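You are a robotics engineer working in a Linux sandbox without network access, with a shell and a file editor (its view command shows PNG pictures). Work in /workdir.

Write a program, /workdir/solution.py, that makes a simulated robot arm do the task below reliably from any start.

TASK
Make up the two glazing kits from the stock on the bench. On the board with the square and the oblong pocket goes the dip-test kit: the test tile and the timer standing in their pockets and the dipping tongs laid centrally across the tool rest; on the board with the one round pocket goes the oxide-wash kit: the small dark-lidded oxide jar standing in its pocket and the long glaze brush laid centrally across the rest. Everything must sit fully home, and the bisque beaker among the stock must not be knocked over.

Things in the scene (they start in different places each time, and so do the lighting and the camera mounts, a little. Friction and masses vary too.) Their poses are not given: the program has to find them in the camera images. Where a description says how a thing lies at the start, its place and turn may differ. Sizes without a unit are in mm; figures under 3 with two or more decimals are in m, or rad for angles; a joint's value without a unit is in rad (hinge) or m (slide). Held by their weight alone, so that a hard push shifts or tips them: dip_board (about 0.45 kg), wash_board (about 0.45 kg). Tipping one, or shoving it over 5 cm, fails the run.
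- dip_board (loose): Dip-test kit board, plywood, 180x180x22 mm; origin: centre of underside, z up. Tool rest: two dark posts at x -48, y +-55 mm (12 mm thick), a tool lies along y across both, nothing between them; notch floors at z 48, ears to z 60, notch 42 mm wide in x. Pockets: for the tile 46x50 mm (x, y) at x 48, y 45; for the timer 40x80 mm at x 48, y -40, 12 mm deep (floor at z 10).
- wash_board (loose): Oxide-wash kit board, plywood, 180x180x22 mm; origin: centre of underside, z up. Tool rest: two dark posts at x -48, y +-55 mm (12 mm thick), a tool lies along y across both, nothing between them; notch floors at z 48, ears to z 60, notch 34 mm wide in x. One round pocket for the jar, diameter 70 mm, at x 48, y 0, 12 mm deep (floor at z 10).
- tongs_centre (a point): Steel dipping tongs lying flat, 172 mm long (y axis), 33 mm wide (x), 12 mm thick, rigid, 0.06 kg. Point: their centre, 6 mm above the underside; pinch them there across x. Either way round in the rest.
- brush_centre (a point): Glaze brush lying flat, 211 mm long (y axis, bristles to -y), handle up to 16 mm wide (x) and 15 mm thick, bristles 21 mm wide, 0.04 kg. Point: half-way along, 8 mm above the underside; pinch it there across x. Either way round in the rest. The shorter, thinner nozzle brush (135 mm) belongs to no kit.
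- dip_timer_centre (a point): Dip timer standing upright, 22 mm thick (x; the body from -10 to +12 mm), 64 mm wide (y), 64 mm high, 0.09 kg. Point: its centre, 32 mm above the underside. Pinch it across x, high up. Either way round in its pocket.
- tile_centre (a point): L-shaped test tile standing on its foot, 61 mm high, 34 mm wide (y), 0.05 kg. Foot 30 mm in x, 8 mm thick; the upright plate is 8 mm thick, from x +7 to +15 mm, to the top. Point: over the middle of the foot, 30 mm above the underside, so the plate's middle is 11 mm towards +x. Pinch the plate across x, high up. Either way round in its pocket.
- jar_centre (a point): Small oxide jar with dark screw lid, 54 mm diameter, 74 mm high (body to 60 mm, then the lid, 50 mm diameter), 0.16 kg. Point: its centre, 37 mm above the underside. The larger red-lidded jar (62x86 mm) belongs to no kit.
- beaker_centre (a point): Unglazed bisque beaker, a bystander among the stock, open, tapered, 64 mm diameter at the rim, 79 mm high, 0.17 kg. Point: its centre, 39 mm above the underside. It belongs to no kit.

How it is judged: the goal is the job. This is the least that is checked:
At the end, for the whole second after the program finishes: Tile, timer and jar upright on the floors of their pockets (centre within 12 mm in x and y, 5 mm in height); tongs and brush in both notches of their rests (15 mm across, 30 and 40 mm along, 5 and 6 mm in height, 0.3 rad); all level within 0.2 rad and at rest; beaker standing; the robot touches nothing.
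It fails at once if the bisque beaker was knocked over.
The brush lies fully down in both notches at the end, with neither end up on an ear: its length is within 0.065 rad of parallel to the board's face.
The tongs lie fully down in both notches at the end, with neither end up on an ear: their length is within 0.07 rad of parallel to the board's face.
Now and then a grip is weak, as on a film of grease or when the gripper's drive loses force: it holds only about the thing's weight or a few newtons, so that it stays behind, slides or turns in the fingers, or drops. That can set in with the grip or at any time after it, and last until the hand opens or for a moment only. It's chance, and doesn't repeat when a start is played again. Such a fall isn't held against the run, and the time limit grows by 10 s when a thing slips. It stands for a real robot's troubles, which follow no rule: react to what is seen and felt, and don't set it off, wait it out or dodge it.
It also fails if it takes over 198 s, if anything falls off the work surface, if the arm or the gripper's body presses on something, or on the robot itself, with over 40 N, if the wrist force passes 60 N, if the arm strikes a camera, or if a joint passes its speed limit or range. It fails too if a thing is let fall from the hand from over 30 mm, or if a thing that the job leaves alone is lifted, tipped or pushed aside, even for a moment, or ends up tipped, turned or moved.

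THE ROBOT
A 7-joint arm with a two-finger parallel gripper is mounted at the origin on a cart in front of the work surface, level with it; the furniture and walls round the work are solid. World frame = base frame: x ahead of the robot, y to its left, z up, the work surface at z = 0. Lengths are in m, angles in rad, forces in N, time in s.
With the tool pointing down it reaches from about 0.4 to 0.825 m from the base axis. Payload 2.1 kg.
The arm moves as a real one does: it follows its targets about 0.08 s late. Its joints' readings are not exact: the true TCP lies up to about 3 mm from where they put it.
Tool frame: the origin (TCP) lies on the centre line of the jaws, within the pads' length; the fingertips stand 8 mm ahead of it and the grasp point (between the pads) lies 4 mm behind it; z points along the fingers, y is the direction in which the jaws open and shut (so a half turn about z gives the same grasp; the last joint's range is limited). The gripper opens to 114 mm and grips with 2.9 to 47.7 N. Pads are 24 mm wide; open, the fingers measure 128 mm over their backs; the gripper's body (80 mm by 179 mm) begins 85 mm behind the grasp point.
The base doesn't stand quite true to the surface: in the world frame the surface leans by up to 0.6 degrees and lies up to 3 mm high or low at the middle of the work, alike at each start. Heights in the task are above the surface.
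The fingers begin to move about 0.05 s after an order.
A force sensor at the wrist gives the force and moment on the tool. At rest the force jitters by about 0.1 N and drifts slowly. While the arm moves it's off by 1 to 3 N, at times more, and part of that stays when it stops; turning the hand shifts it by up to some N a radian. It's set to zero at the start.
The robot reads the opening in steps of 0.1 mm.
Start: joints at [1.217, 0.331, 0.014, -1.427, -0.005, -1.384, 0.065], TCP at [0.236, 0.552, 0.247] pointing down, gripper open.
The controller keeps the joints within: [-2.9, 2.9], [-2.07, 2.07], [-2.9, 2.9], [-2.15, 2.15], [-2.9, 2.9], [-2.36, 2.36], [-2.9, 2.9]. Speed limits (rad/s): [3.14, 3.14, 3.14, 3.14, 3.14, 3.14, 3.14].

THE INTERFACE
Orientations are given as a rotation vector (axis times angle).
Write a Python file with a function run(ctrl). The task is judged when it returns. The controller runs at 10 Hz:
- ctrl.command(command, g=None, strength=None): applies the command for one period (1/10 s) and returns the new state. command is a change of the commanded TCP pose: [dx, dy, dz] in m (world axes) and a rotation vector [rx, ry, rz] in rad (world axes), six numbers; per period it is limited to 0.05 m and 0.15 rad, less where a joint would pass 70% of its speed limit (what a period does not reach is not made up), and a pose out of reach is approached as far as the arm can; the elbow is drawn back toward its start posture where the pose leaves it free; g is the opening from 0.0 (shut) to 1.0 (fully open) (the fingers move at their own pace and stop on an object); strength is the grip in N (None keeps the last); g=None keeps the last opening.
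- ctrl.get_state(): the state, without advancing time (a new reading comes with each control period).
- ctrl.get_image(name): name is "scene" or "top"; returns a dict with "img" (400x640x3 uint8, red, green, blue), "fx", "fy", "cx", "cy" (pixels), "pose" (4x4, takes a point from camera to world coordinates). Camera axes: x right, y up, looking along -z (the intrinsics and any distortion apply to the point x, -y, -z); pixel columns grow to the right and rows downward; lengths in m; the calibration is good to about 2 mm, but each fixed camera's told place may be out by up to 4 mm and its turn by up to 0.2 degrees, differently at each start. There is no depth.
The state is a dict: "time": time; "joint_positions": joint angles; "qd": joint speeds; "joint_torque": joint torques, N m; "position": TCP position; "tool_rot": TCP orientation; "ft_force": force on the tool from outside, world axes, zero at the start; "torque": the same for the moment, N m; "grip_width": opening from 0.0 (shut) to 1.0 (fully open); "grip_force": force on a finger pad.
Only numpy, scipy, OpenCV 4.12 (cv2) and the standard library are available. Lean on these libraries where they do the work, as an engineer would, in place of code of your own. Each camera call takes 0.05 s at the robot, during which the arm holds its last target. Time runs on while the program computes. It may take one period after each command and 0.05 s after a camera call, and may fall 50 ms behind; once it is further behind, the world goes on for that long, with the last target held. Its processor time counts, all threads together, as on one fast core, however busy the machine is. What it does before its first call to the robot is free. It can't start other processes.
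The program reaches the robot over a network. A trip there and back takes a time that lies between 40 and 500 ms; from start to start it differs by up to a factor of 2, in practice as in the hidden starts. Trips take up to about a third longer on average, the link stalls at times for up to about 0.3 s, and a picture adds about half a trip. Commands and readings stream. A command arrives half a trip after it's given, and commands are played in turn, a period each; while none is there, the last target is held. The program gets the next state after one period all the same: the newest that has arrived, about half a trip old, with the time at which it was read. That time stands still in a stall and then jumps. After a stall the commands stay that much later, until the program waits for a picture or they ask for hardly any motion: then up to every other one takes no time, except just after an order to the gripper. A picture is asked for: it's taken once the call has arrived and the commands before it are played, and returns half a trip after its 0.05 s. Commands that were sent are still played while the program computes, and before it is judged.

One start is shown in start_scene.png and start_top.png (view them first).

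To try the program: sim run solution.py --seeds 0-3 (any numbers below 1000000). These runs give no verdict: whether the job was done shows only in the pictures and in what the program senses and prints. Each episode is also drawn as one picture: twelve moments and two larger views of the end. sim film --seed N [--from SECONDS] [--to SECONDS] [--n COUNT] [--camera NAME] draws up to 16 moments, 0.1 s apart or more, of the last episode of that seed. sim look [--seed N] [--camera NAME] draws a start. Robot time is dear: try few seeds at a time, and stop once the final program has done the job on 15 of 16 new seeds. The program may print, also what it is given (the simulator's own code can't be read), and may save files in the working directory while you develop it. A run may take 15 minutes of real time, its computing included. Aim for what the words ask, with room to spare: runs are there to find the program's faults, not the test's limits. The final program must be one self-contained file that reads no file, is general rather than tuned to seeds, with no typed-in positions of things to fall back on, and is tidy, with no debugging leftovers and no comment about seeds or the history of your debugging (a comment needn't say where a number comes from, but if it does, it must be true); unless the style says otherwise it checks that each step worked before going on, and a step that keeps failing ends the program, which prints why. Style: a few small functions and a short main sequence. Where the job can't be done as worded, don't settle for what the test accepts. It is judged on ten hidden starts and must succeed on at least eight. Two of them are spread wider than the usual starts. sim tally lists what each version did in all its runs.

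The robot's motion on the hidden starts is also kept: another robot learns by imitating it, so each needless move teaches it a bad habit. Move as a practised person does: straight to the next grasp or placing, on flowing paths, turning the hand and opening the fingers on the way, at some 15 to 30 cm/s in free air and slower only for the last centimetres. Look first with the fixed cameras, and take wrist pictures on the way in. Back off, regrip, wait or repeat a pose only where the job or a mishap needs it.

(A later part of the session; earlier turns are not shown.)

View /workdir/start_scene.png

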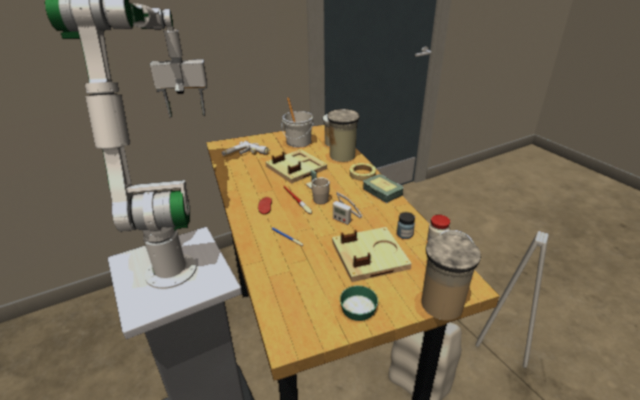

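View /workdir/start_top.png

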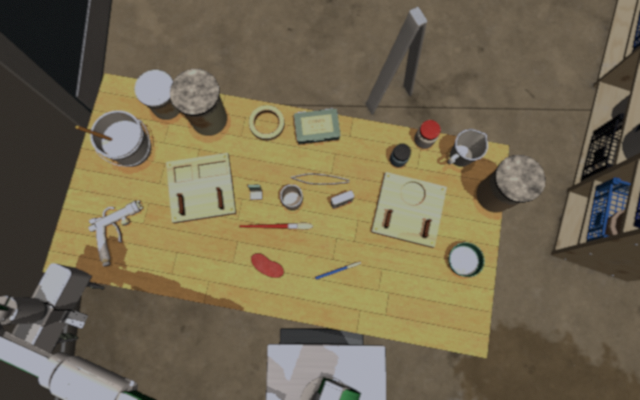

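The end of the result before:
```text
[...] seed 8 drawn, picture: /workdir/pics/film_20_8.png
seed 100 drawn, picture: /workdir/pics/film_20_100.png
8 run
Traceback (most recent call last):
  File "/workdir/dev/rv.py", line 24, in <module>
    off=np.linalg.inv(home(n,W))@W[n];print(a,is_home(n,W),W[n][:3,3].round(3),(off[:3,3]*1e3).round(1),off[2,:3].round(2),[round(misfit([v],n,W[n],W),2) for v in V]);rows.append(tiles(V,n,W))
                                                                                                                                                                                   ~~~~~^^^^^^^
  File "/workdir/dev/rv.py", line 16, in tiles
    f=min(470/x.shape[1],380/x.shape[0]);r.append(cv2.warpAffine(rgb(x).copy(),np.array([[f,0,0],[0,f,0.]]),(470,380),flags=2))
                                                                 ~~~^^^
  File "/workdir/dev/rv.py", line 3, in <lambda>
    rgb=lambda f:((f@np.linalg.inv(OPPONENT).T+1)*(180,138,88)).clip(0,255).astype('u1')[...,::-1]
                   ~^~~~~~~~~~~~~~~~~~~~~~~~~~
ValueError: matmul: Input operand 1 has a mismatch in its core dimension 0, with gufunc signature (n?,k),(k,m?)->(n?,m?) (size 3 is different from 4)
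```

```bash
cd /workdir; cat > dev/an.py <<'E'
import pickle,sys,numpy as np,glob,os
np.set_printoptions(precision=1,suppress=True,linewidth=170)
for f in ([f'logs/{a}.pkl' for a in sys.argv[1:]] or sorted(glob.glob('logs/*.pkl'),key=os.path.getmtime)):
  L=pickle.load(open(f,'rb'));p=np.array([.236,.552,.247]);ev={e[1]:e[2][1] for e in L['ev'] if e[0]=='transfer'};held=None
  for i,(a,g,s) in enumerate(L['cmd']):
    p+=a[:3];n=ev.get(i) or n;w=s['grip_width']*114
    if g!=0:held=None
    elif held is None and s['grip_force']>10:held=w
    if np.linalg.norm(s['ft_force'])>6.5 or (held and (s['grip_force']<13 or abs(w-held)>1.5)):print(f[5:11],n,f"{s['time']:.2f}",p*1e3,s['position']*1e3,g and round(g*114),round(w,1),round(s['grip_force'],1),s['ft_force'])
E
python dev/an.py; python dev/tr.py 741849 15.4 18; echo; python dev/tr.py 741849 19.5 21.5; echo;python dev/tr.py 741849 35 37.5
sed -i 's/soften(pal\[l\])/P.picture(l,pal)/; s/\[k\];c.i=e\[1\]/[k];survey(V);c.i=e[1]/; s/v.pose=p;v.look()/v.look()/' dev/rv.py
python dev/rv.py 798187:0:jar 741849:0:jar 741849:1:tongs 741849:1:tile 943731:0:tile 942259:0:tongs
```

View /workdir/v.png

View /workdir/pics/film_20_6.png

```text
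15.49 [653.5 222.7  53.5] [653.6 224.   55.1] 0.0 82.0 0.0 [-0.9 -0.1 -0.5] [ 0.8  3.7 -2.6]
15.59 [653.5 222.7  53.5] [653.7 223.6  53.5] 0.0 81.9 0.0 [-0.9  0.1  0. ] [-1.6  4.3 -1.4]
15.69 [653.5 222.7  53.5] [653.8 223.7  53.4] 0.0 72.6 0.0 [-0.9  0.2  0.3] [ 0.   2.4 -2.2]
15.79 [653.5 222.7  53.5] [653.6 223.8  53.3] 0.0 59.5 0.0 [-0.7  0.3  0.3] [-0.4  2.1 -1.6]
15.89 [653.5 222.7  53.5] [653.9 223.2  53.3] 0.0 53.0 16.0 [-0.7  0.4  0.7] [ 3.8  6.7 -0.8]
15.99 [653.5 222.7  56.8] [654.  223.   53.3] 0.0 53.0 16.0 [-0.6  0.5  0.5] [ 6.9  5.4 -0.8]
16.09 [653.5 222.7  64.9] [654.1 222.6  53.3] 0.0 53.0 16.0 [-0.7  0.8  0.3] [ 7.1  0.3 -1. ]
16.19 [653.4 222.6  77.6] [652.6 221.3  53.4] 0.0 53.0 16.0 [ 0.1 -0.3 -0.6] [  1.6 -11.1   1.4]
16.29 [650.9 218.4  91.6] [648.  219.5  57.7] 0.0 53.0 16.0 [-1.4 -0.9 -3.2] [ 0.4  7.9 -3.3]
16.39 [644.8 207.9 101.5] [651.  220.5  71.4] 0.0 53.0 16.0 [-0.5 -0.4 -1.6] [ 0.2  4.8 -1.1]
16.49 [635.2 191.1 106.6] [650.8 218.6  87.6] 0.0 53.0 16.0 [-0.2  0.8 -2.2] [ 1.7  4.7 -0.9]
16.59 [622.5 168.5 107.3] [647.8 211.6 101.2] 0.0 53.0 16.0 [ 1.   1.4 -1.3] [11.1 -9.8  0.9]
16.69 [609.5 144.9 107.3] [637.6 194.5 107.2] 0.0 53.0 16.0 [ 0.2  0.1 -1.7] [ 0.8  4.7 -1. ]
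16.79 [597.2 120.9 107.3] [625.6 172.3 108.7] 0.0 53.0 16.0 [-0.5  0.1 -1.6] [ 1.9  4.1 -2.4]
16.89 [585.4  96.6 107.3] [612.8 147.9 108.9] 0.0 53.0 16.0 [-0.2  1.2 -0.6] [-0.1  2.6  0.5]
16.99 [574.4  71.9 107.3] [599.9 123.5 108.9] 0.0 53.0 16.0 [-1.4 -0.9 -1.9] [-0.2  2.1 -1.5]
17.05 [564.3  46.9 107.3] [592.5 109.2 109. ] 0.0 53.0 16.0 [-1.4 -0.9 -1.7] [-0.9  2.2 -0.2]
17.05 [555.3  21.5 107.3] [592.5 109.2 109. ] 0.0 53.0 16.0 [-1.4 -0.9 -1.7] [-0.9  2.2 -0.2]
17.29 [547.3  -4.2 107.3] [575.9  60.9 109.5] 0.0 53.0 16.0 [-1.3 -1.4 -1.5] [-15.6   0.   -2. ]
17.39 [540.2 -30.2 107.3] [572.8  69.8 107.3] 0.0 53.0 16.0 [-0.4  8.5 -1.8] [81.9  1.3  9.1]
17.49 [572.8  69.8 107.3] [561.4  42.4 107.2] 0.0 53.0 16.0 [ 1.   0.2 -1.5] [-9.5  2.6 -0. ]
17.59 [572.8  69.8 107.3] [552.3  14.3 107.3] 68 53.0 16.0 [ 0.  -0.1 -1.6] [-0.1  3.4 -1.3]
17.69 [572.8  69.8 107.3] [544.9 -12.  107.4] 68 53.0 16.0 [-1.1  1.1 -2.8] [ 1.3  4.2 -1.2]
17.79 [572.8  69.8 107.3] [544.  -26.6 108.6] 68 53.0 16.0 [-2.  -7.5 -1. ] [-89.4  20.2   0.8]
17.89 [572.8  69.8 107.3] [556.4  21.1 107.8] 68 56.7 0.0 [1.1 7.5 1.4] [67.2  1.2  0.6]
17.99 [572.8  69.8 110.6] [556.   18.3 108.2] 68 66.0 0.0 [-0.9  0.7  0.3] [ 4.5  2.9 -1.4]

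19.59 [645.7  45.7  47.1] [629.2  -5.9  47.1] 0.0 32.3 0.0 [-0.6 -0.1  0.3] [-0.7  2.8  0.6]
19.69 [645.7  45.7  47.1] [629.1  -5.9  46.8] 0.0 20.2 0.0 [-0.7  0.2  0.4] [ 0.6  2.4 -1.1]
19.79 [645.7  45.7  47.1] [629.   -6.6  46.7] 0.0 6.9 0.0 [-0.5 -0.1  0.3] [ 0.4  0.4 -1.9]
19.89 [645.7  45.7  47.1] [628.9  -7.   46.5] 0.0 0.9 0.0 [-0.7  0.1  0.4] [-1.4  1.4 -0.4]
19.99 [645.7  45.7  47.1] [628.9  -7.2  46.4] 0.0 0.4 0.0 [-0.6  0.3  0.5] [-1.6  1.3  0.1]
20.09 [645.7  45.7  47.1] [628.8  -7.3  46.2] 0.0 0.4 0.0 [-0.7  0.3  0.4] [ 0.1  1.3 -0.5]
20.19 [645.7  45.7  47.1] [628.8  -7.3  46.1] 0.0 0.4 0.0 [-0.7  0.3  0.4] [-1.2  2.6  1.1]
20.29 [645.7  45.7  47.1] [628.8  -7.3  46. ] 0.0 0.4 0.0 [-0.8  0.3  0.5] [-1.1  1.9 -0.9]
20.39 [645.7  45.7  47.1] [628.7  -7.3  45.9] 22 0.4 0.0 [-0.8  0.4  0.5] [-0.7  0.3  1. ]
20.49 [645.7  45.7  47.1] [628.7  -7.3  45.9] 22 0.4 0.0 [-0.8  0.5  0.6] [ 0.2  2.5 -0.8]
20.59 [645.7  45.7  47.1] [628.7  -7.3  45.8] 22 0.4 0.0 [-0.7  0.3  0.6] [-0.7  1.7 -0.7]
20.69 [645.7  45.7  47.1] [628.7  -7.3  45.7] 22 4.2 0.0 [-0.7  0.2  0.4] [-1.4  2.7 -0.4]
20.79 [645.7  45.7  50.4] [628.6  -7.3  45.6] 22 16.2 0.0 [-0.7  0.3  0.4] [-0.8  1.1 -0.5]
20.89 [645.7  45.7  58.4] [628.7  -7.3  45.8] 22 21.3 0.0 [-0.8  0.1  0.5] [-0.8  2.  -0.1]
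20.99 [645.7  45.7  71.3] [628.8  -7.3  46.1] 22 21.9 0.0 [-0.9  0.2  0.3] [ 0.7  2.4 -1.3]
21.09 [645.7  45.7  88.5] [628.9  -7.2  47.3] 22 22.0 0.0 [-0.4 -0.   0.3] [ 1.4  1.4 -2.1]
21.19 [645.7  45.7 106.5] [627.1  -7.3  51.3] 22 22.0 0.0 [-0.9  0.  -1. ] [ 3.1  4.3 -1.5]
21.29 [642.4  46.8 123.1] [625.3  -7.4  61.4] 22 22.0 0.0 [-0.7  0.9 -1.3] [-0.1  3.7 -0.1]
21.39 [632.4  50.  137.1] [627.9  -7.3  76.9] 22 22.0 0.0 [0.1 1.  0.1] [ 1.1  2.4 -3.1]
21.49 [616.   55.3 148.4] [629.7  -7.3  95. ] 22 22.0 0.0 [-0.6  0.5  0.2] [ 0.3  0.8 -0.8]

35.04 [646.2  45.4  45.3] [631.   -2.4  43.8] 0.0 26.6 0.0 [-0.8 -0.   0.2] [ 0.3  1.7 -2.6]
35.14 [646.2  45.4  45.3] [630.7  -2.8  43.3] 0.0 13.6 0.0 [-0.7  0.3 -0.2] [ 2.2  2.  -1.2]
35.24 [646.2  45.4  45.3] [630.6  -3.1  42.9] 0.0 2.4 0.0 [-0.6  0.4  0. ] [1.9 3.5 0.4]
35.34 [646.2  45.4  45.3] [630.4  -3.2  42.5] 0.0 0.4 0.0 [-0.8  0.4 -0.1] [ 2.9  1.9 -0.6]
35.44 [646.2  45.4  45.3] [630.4  -3.3  42.6] 0.0 0.4 0.0 [-0.5  0.5 -0.1] [ 2.4  2.4 -0.1]
35.54 [646.2  45.4  45.3] [630.5  -3.3  43.2] 0.0 0.4 0.0 [-0.7  0.5 -0.4] [ 2.6  4.4 -1.3]
35.64 [646.2  45.4  45.3] [630.6  -3.2  43.6] 0.0 0.4 0.0 [-0.6  0.2 -0.3] [ 1.3  2.6 -1.3]
35.74 [646.2  45.4  45.3] [630.8  -3.2  43.9] 22 0.4 0.0 [-0.7  0.2 -0.2] [ 1.9  2.2 -0.7]
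35.84 [646.2  45.4  45.3] [630.8  -3.2  44.1] 22 0.7 0.0 [-0.6  0.2 -0.2] [1.7 1.2 0.5]
35.94 [646.2  45.4  45.3] [630.8  -3.2  44.1] 22 9.8 0.0 [-0.6  0.3 -0.3] [ 2.1  0.7 -1.1]
36.04 [646.2  45.4  48.6] [630.8  -3.2  44.2] 22 20.0 0.0 [-0.6  0.3 -0.2] [ 2.8  3.3 -0.7]
36.14 [646.2  45.4  56.6] [630.8  -3.1  44.3] 22 21.8 0.0 [-0.8  0.4 -0.5] [ 3.7  5.2 -0.9]
36.24 [646.2  45.4  69.4] [629.8  -3.2  46.5] 22 22.0 0.0 [-0.2  0.2 -0.1] [ 0.4  0.7 -0.9]
36.34 [646.2  45.4  86.7] [627.   -3.3  53.1] 22 22.0 0.0 [-0.4 -0.  -1.4] [ 3.7  3.5 -1.3]
36.44 [646.2  45.4 104.7] [627.6  -3.4  66. ] 22 22.0 0.0 [-1.2  0.5 -0.7] [ 1.7  3.7 -2. ]
36.54 [643.8  47.2 121.1] [630.8  -3.2  83.4] 22 22.0 0.0 [-0.3 -0.2 -0.1] [ 1.5  1.3 -2.5]
36.64 [635.7  53.  133.8] [631.   -3.2 101.5] 22 22.0 0.0 [-0.1  0.3  0.6] [ 1.  -2.9 -0.1]
36.74 [621.7  63.1 142.6] [628.9  -2.8 118.2] 22 22.0 0.0 [ 0.1 -0.2 -0.2] [ 2.6 -7.6  0.8]
36.84 [602.   77.3 147.8] [622.3  -0.2 132.9] 22 22.0 0.0 [-0.3 -1.   0.7] [-5.4  1.8 -1. ]
36.94 [580.4  92.9 151.6] [610.5  11.3 142.7] 22 22.0 0.0 [-0.6  1.1  0.6] [ 0.4 -4.1 -0. ]
37.04 [558.7 108.6 155.4] [591.2  25.7 148.4] 22 22.0 0.0 [-1.  -0.5  0.9] [ 2.2 -0.3  1.9]
37.14 [537.  124.2 159.2] [569.7  41.7 152.5] 22 22.0 0.0 [-0.9 -0.9  1.6] [ 0.8  4.1 -0.1]
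37.24 [515.3 139.9 163. ] [547.9  58.  156.5] 22 22.0 0.0 [-0.3 -0.1  0. ] [-0.   2.4 -0.9]
37.34 [493.7 155.5 166.8] [526.1  74.7 160.3] 22 22.0 0.0 [-0.6 -0.1 -0.1] [ 2.5  3.8 -2. ]
37.44 [472.  171.2 170.6] [504.4  90.2 164.2] 22 22.0 0.0 [-0.2 -0.5  0.1] [ 0.1  0.6 -0.3]
798187:0:jar False [0.571 0.369 0.06 ] [ 0.2 -2.7  8.3] [0.05 0.07 1.  ] [np.float64(0.04), np.float64(0.12)]
741849:0:jar False [0.703 0.198 0.03 ] [152.4 437.8 -20.4] [-1.    0.   -0.04] [np.float64(0.13), np.float64(0.07)]
cannot see the tongs
741849:1:tongs False [0.38  0.381 0.044] [  3.1   1.  -14.2] [0.07 0.16 0.98] [np.float64(1.2), np.float64(1.2)]
cannot see the tongs
741849:1:tile False [0.635 0.046 0.033] [ 173.7 -369.   -11.9] [-0.04 -0.01  1.  ] [np.float64(0.1), np.float64(0.06)]
943731:0:tile True [0.637 0.4   0.047] [-4.  -2.   2.1] [-0.05 -0.09  0.99] [np.float64(0.16), np.float64(0.08)]
942259:0:tongs True [0.441 0.395 0.06 ] [-0.6 -1.3  0.9] [-0.08 -0.01  1.  ] [np.float64(0.37), np.float64(0.29)]
Traceback (most recent call last):
  File "/workdir/dev/an.py", line 6, in <module>
    p+=a[:3];n=ev.get(i) or n;w=s['grip_width']*114
                            ^
NameError: name 'n' is not defined. Did you mean: 'np'?
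```

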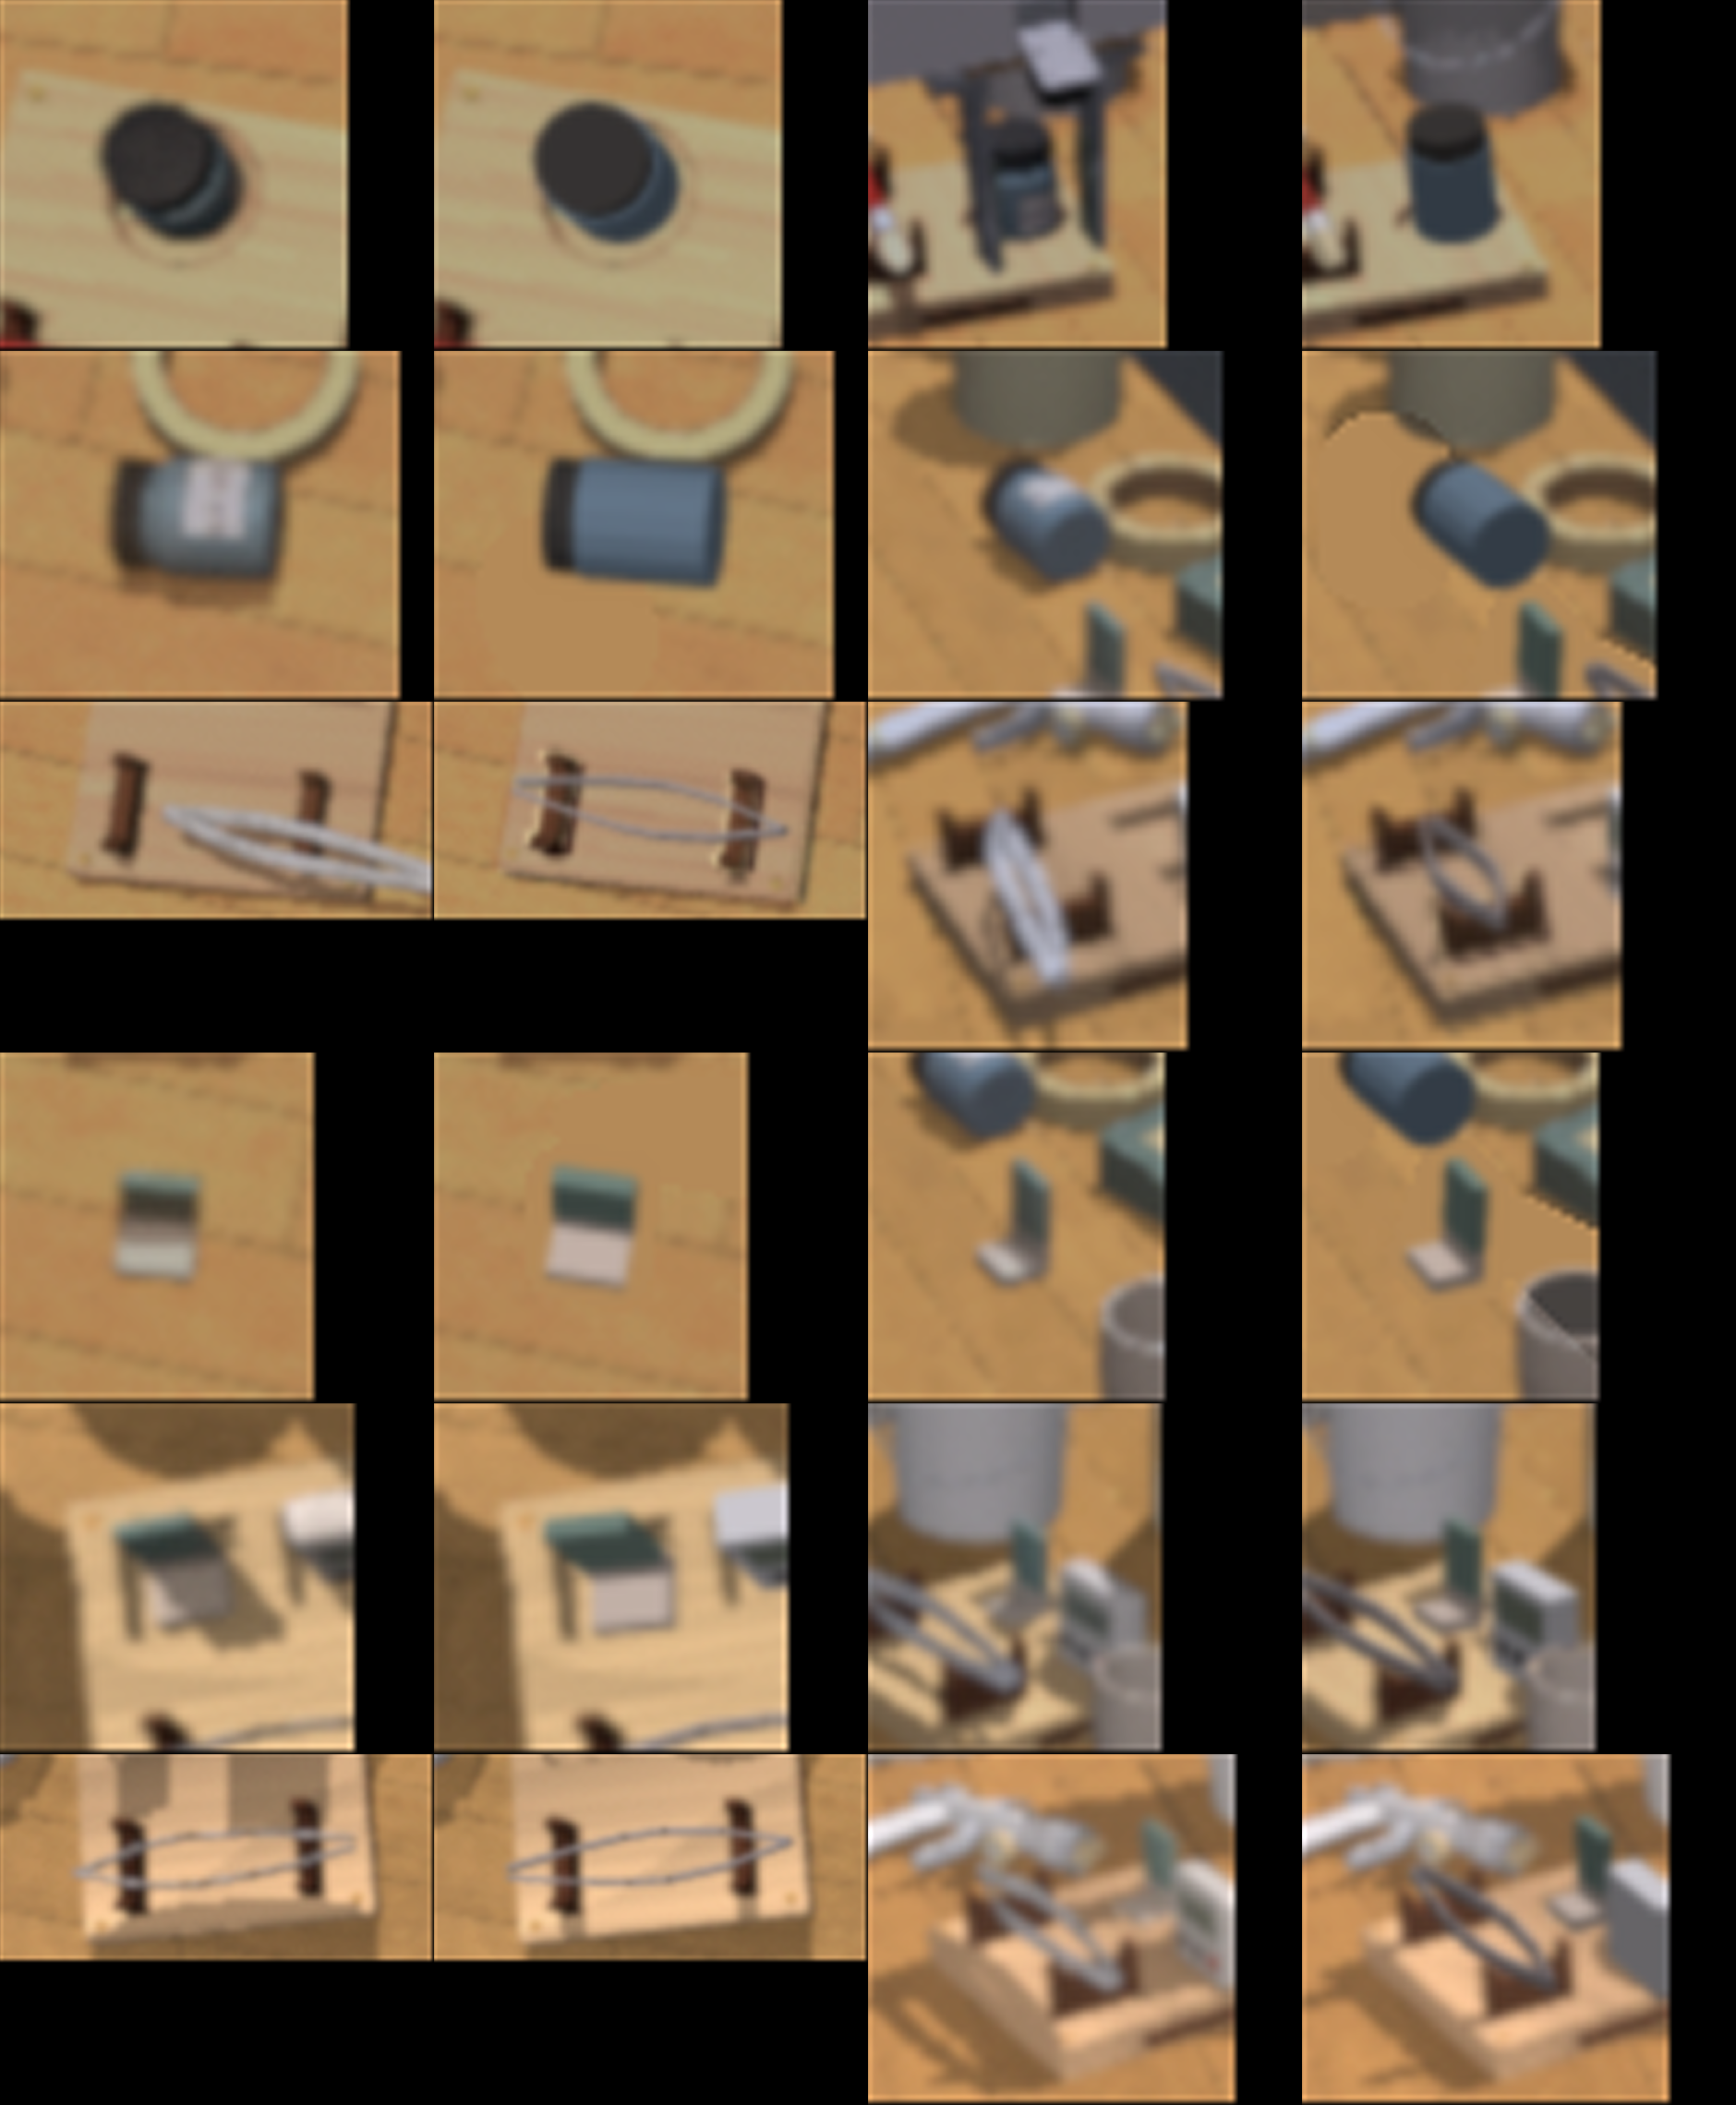

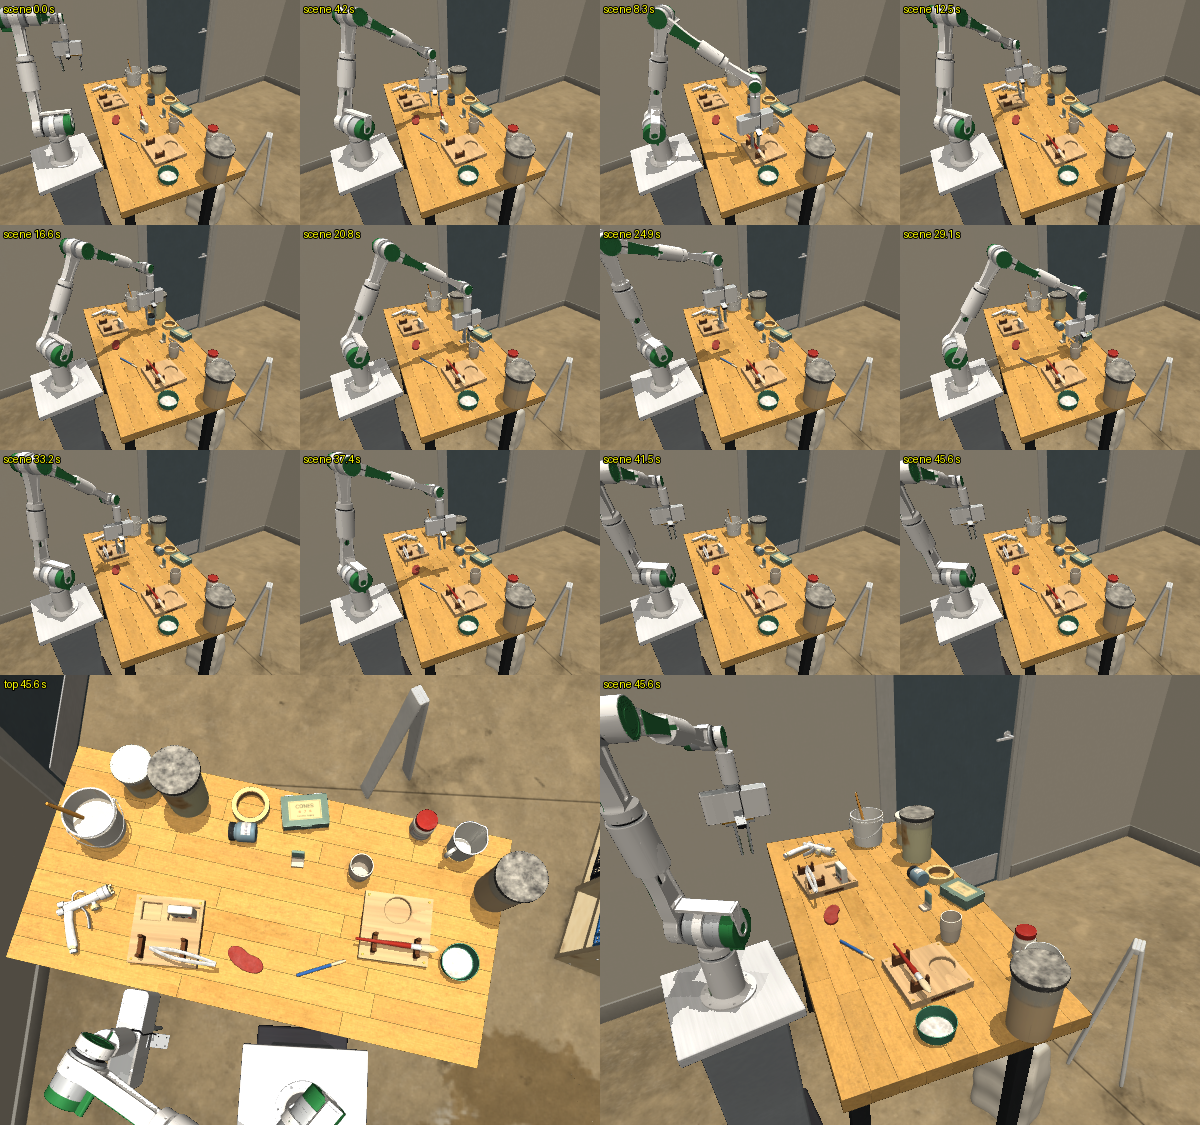

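```bash
cd /workdir; sed -i 's/held=None$/held=None/; s/};held=None/};held=n=None/' dev/an.py; python dev/an.py | grep -v 741849; python - <<'E'
import pickle,glob,os,numpy as np
for f in sorted(glob.glob('logs/*.pkl'),key=os.path.getmtime):
    W=pickle.load(open(f,'rb'))['ev'][0][3];print(f,*[(p[:2,3]*1e3).round(1) for p in sorted([W[n] for n in('tub','other_tub','red_jar')],key=lambda p:-p[1,3])])
E
```

```text
942489 tile 27.52 [614.9 346.8  58.7] [615.8 347.   68.5] 0.0 8.0 16.0 [-0.4  0.3  6.5]
942489 tile 27.62 [615.8 347.   68.5] [616.2 348.2  67.5] 0.0 8.0 16.0 [-1.5  1.1 13.7]
942489 tile 27.73 [615.8 347.   68.5] [616.5 350.2  66.1] 22 8.0 16.0 [-1.1  1.9 13.8]
943731 tile 44.49 [651.6 404.8  57.9] [653.8 404.1  66.4] 0.0 34.4 16.0 [-0.2 -0.6  9. ]
943731 tile 44.59 [653.8 404.1  66.4] [653.9 404.1  66.4] 0.0 34.4 16.0 [-1.2 -1.5 12.6]
943731 tile 44.69 [653.8 404.1  66.4] [653.9 404.1  66.4] 48 34.4 16.0 [-0.8 -1.1 11.3]
954942 brush 23.73 [ 432.2 -199.7   61.4] [ 432.4 -199.8   62.1] 29 13.6 16.0 [-1.6  0.6  7. ]
682827 jar 5.25 [598.4 227.2  53.5] [598.4 226.8  51.9] 0.0 53.0 11.5 [-1.   0.5  1.4]
682827 tongs 17.95 [591.6  75.7  14.7] [591.9  75.2  14.5] 0.0 32.0 11.9 [ 0.3 -0.   0.6]
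682827 brush 26.75 [ 525.1 -226.3   61.4] [ 526.  -225.    62.2] 29 13.5 16.0 [-2.   1.7 10.1]
636710 timer 23.26 [605.3 -92.6  59.1] [605.7 -93.2  46.2] 0.0 22.0 9.5 [ 0.2  0.3 -0. ]
636710 timer 23.36 [605.3 -92.7  71.9] [605.6 -93.1  47.8] 0.0 22.0 9.3 [ 0.8 -0.3 -1.6]
425479 jar 11.98 [ 567.  -287.   101.1] [ 550.3 -292.4   69.7] 0.0 49.2 16.0 [ 0.7  1.5 -2.1]
425479 jar 12.08 [ 583.6 -278.6  106.6] [ 552.4 -292.9   84.7] 0.0 49.2 16.0 [-0.9  0.5 -1.4]
425479 jar 12.18 [ 605.  -265.4  107.6] [ 561.1 -292.9   97.9] 0.0 49.2 16.0 [-0.7 -0.8 -1.3]
425479 jar 12.28 [ 624.  -248.   107.6] [ 578.  -284.9  107.6] 0.0 49.2 16.0 [-0.2 -0.2 -0.7]
425479 jar 12.38 [ 636.4 -226.8  107.6] [ 597.9 -272.9  110.7] 0.0 49.2 16.0 [ 0.4 -0.5 -1.4]
425479 jar 12.48 [ 640.6 -202.6  107.6] [ 619.9 -256.9  110.6] 0.0 49.2 16.0 [ 1.   1.4 -2.5]
425479 jar 12.58 [ 637.1 -177.1  107.6] [ 633.5 -235.4  109.8] 0.0 49.2 16.0 [ 1.1  0.8 -1.7]
425479 jar 12.68 [ 629.  -153.2  106.7] [ 641.2 -211.   108.8] 0.0 49.2 16.0 [ 0.7  1.  -0.5]
425479 jar 12.78 [ 621.4 -135.9  101.4] [ 640.3 -184.4  106.8] 0.0 49.2 16.0 [ 0.4 -0.3 -2.7]
425479 jar 12.88 [ 616.2 -125.4   92.7] [ 634.8 -157.5  106.1] 0.0 49.2 16.0 [ 0.7  1.5 -2.4]
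425479 jar 12.98 [ 614.2 -121.3   82.9] [ 625.5 -137.9  102.5] 0.0 49.2 16.0 [ 0.3 -0.5 -1.1]
425479 jar 13.08 [ 614.2 -121.3   73.9] [ 619.6 -125.5   94.9] 0.0 49.2 16.0 [ 0.2 -0.1 -0.9]
425479 jar 13.18 [ 614.2 -121.3   68.6] [ 616.5 -119.3   86. ] 0.0 49.2 16.0 [ 0.   0.7 -1.8]
425479 jar 13.28 [ 614.2 -121.3   65.6] [ 616.2 -119.    78.6] 0.0 49.2 16.1 [-0.   3.2 11.6]
425479 jar 13.38 [ 616.2 -119.    78.6] [ 617.7 -120.5   78.4] 0.0 49.2 16.3 [-4.1  3.8 23.5]
425479 jar 13.48 [ 616.2 -119.    78.6] [ 619.3 -121.6   78.3] 68 49.2 16.4 [-3.1  3.6 27.8]
798187 jar 37.83 [571.1 372.   64.3] [572.8 372.3  72.7] 0.0 49.6 15.9 [-1.7 -1.4 11.8]
798187 jar 37.93 [572.8 372.3  72.7] [574.1 372.8  72.5] 0.0 49.6 16.0 [-1.9 -1.4 15.3]
798187 jar 38.03 [572.8 372.3  72.7] [574.9 373.3  72.6] 68 49.6 15.9 [-1.7 -1.1 11.4]
logs/731845.pkl [799.  360.5] [ 741.6 -282.4] [ 575.7 -481.4]
logs/775113.pkl [803.1 357.6] [ 744.4 -286.5] [ 578.  -486.4]
logs/942489.pkl [799.8 354.5] [ 742.4 -289.1] [ 577.  -489.5]
logs/941969.pkl [796.9 357.4] [ 740.9 -285.3] [ 575.5 -484.6]
logs/942259.pkl [799.3 363. ] [ 742.7 -280.8] [ 577.5 -479.6]
logs/943731.pkl [800.2 358.9] [ 743.3 -285.4] [ 577.9 -483.7]
logs/954942.pkl [794.9 356.4] [ 737.  -284.6] [ 570.9 -483.6]
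logs/682827.pkl [801.6 360.4] [ 743.1 -283.8] [ 577.5 -482.7]
logs/636710.pkl [799.4 357.6] [ 743.6 -285.8] [ 577.9 -485.4]
logs/425479.pkl [799.8 354.5] [ 742.4 -289.1] [ 577.  -489.5]
logs/118943.pkl [800.7 360.1] [ 744.1 -283.2] [ 577.6 -481.9]
logs/798187.pkl [798.6 356.7] [ 741.4 -285.2] [ 576.6 -484.8]
logs/741849.pkl [801.  360.3] [ 744.9 -284.9] [ 578.1 -485.1]
logs/321810.pkl [801.3 357.6] [ 743.4 -285.9] [ 578.8 -487.3]
```

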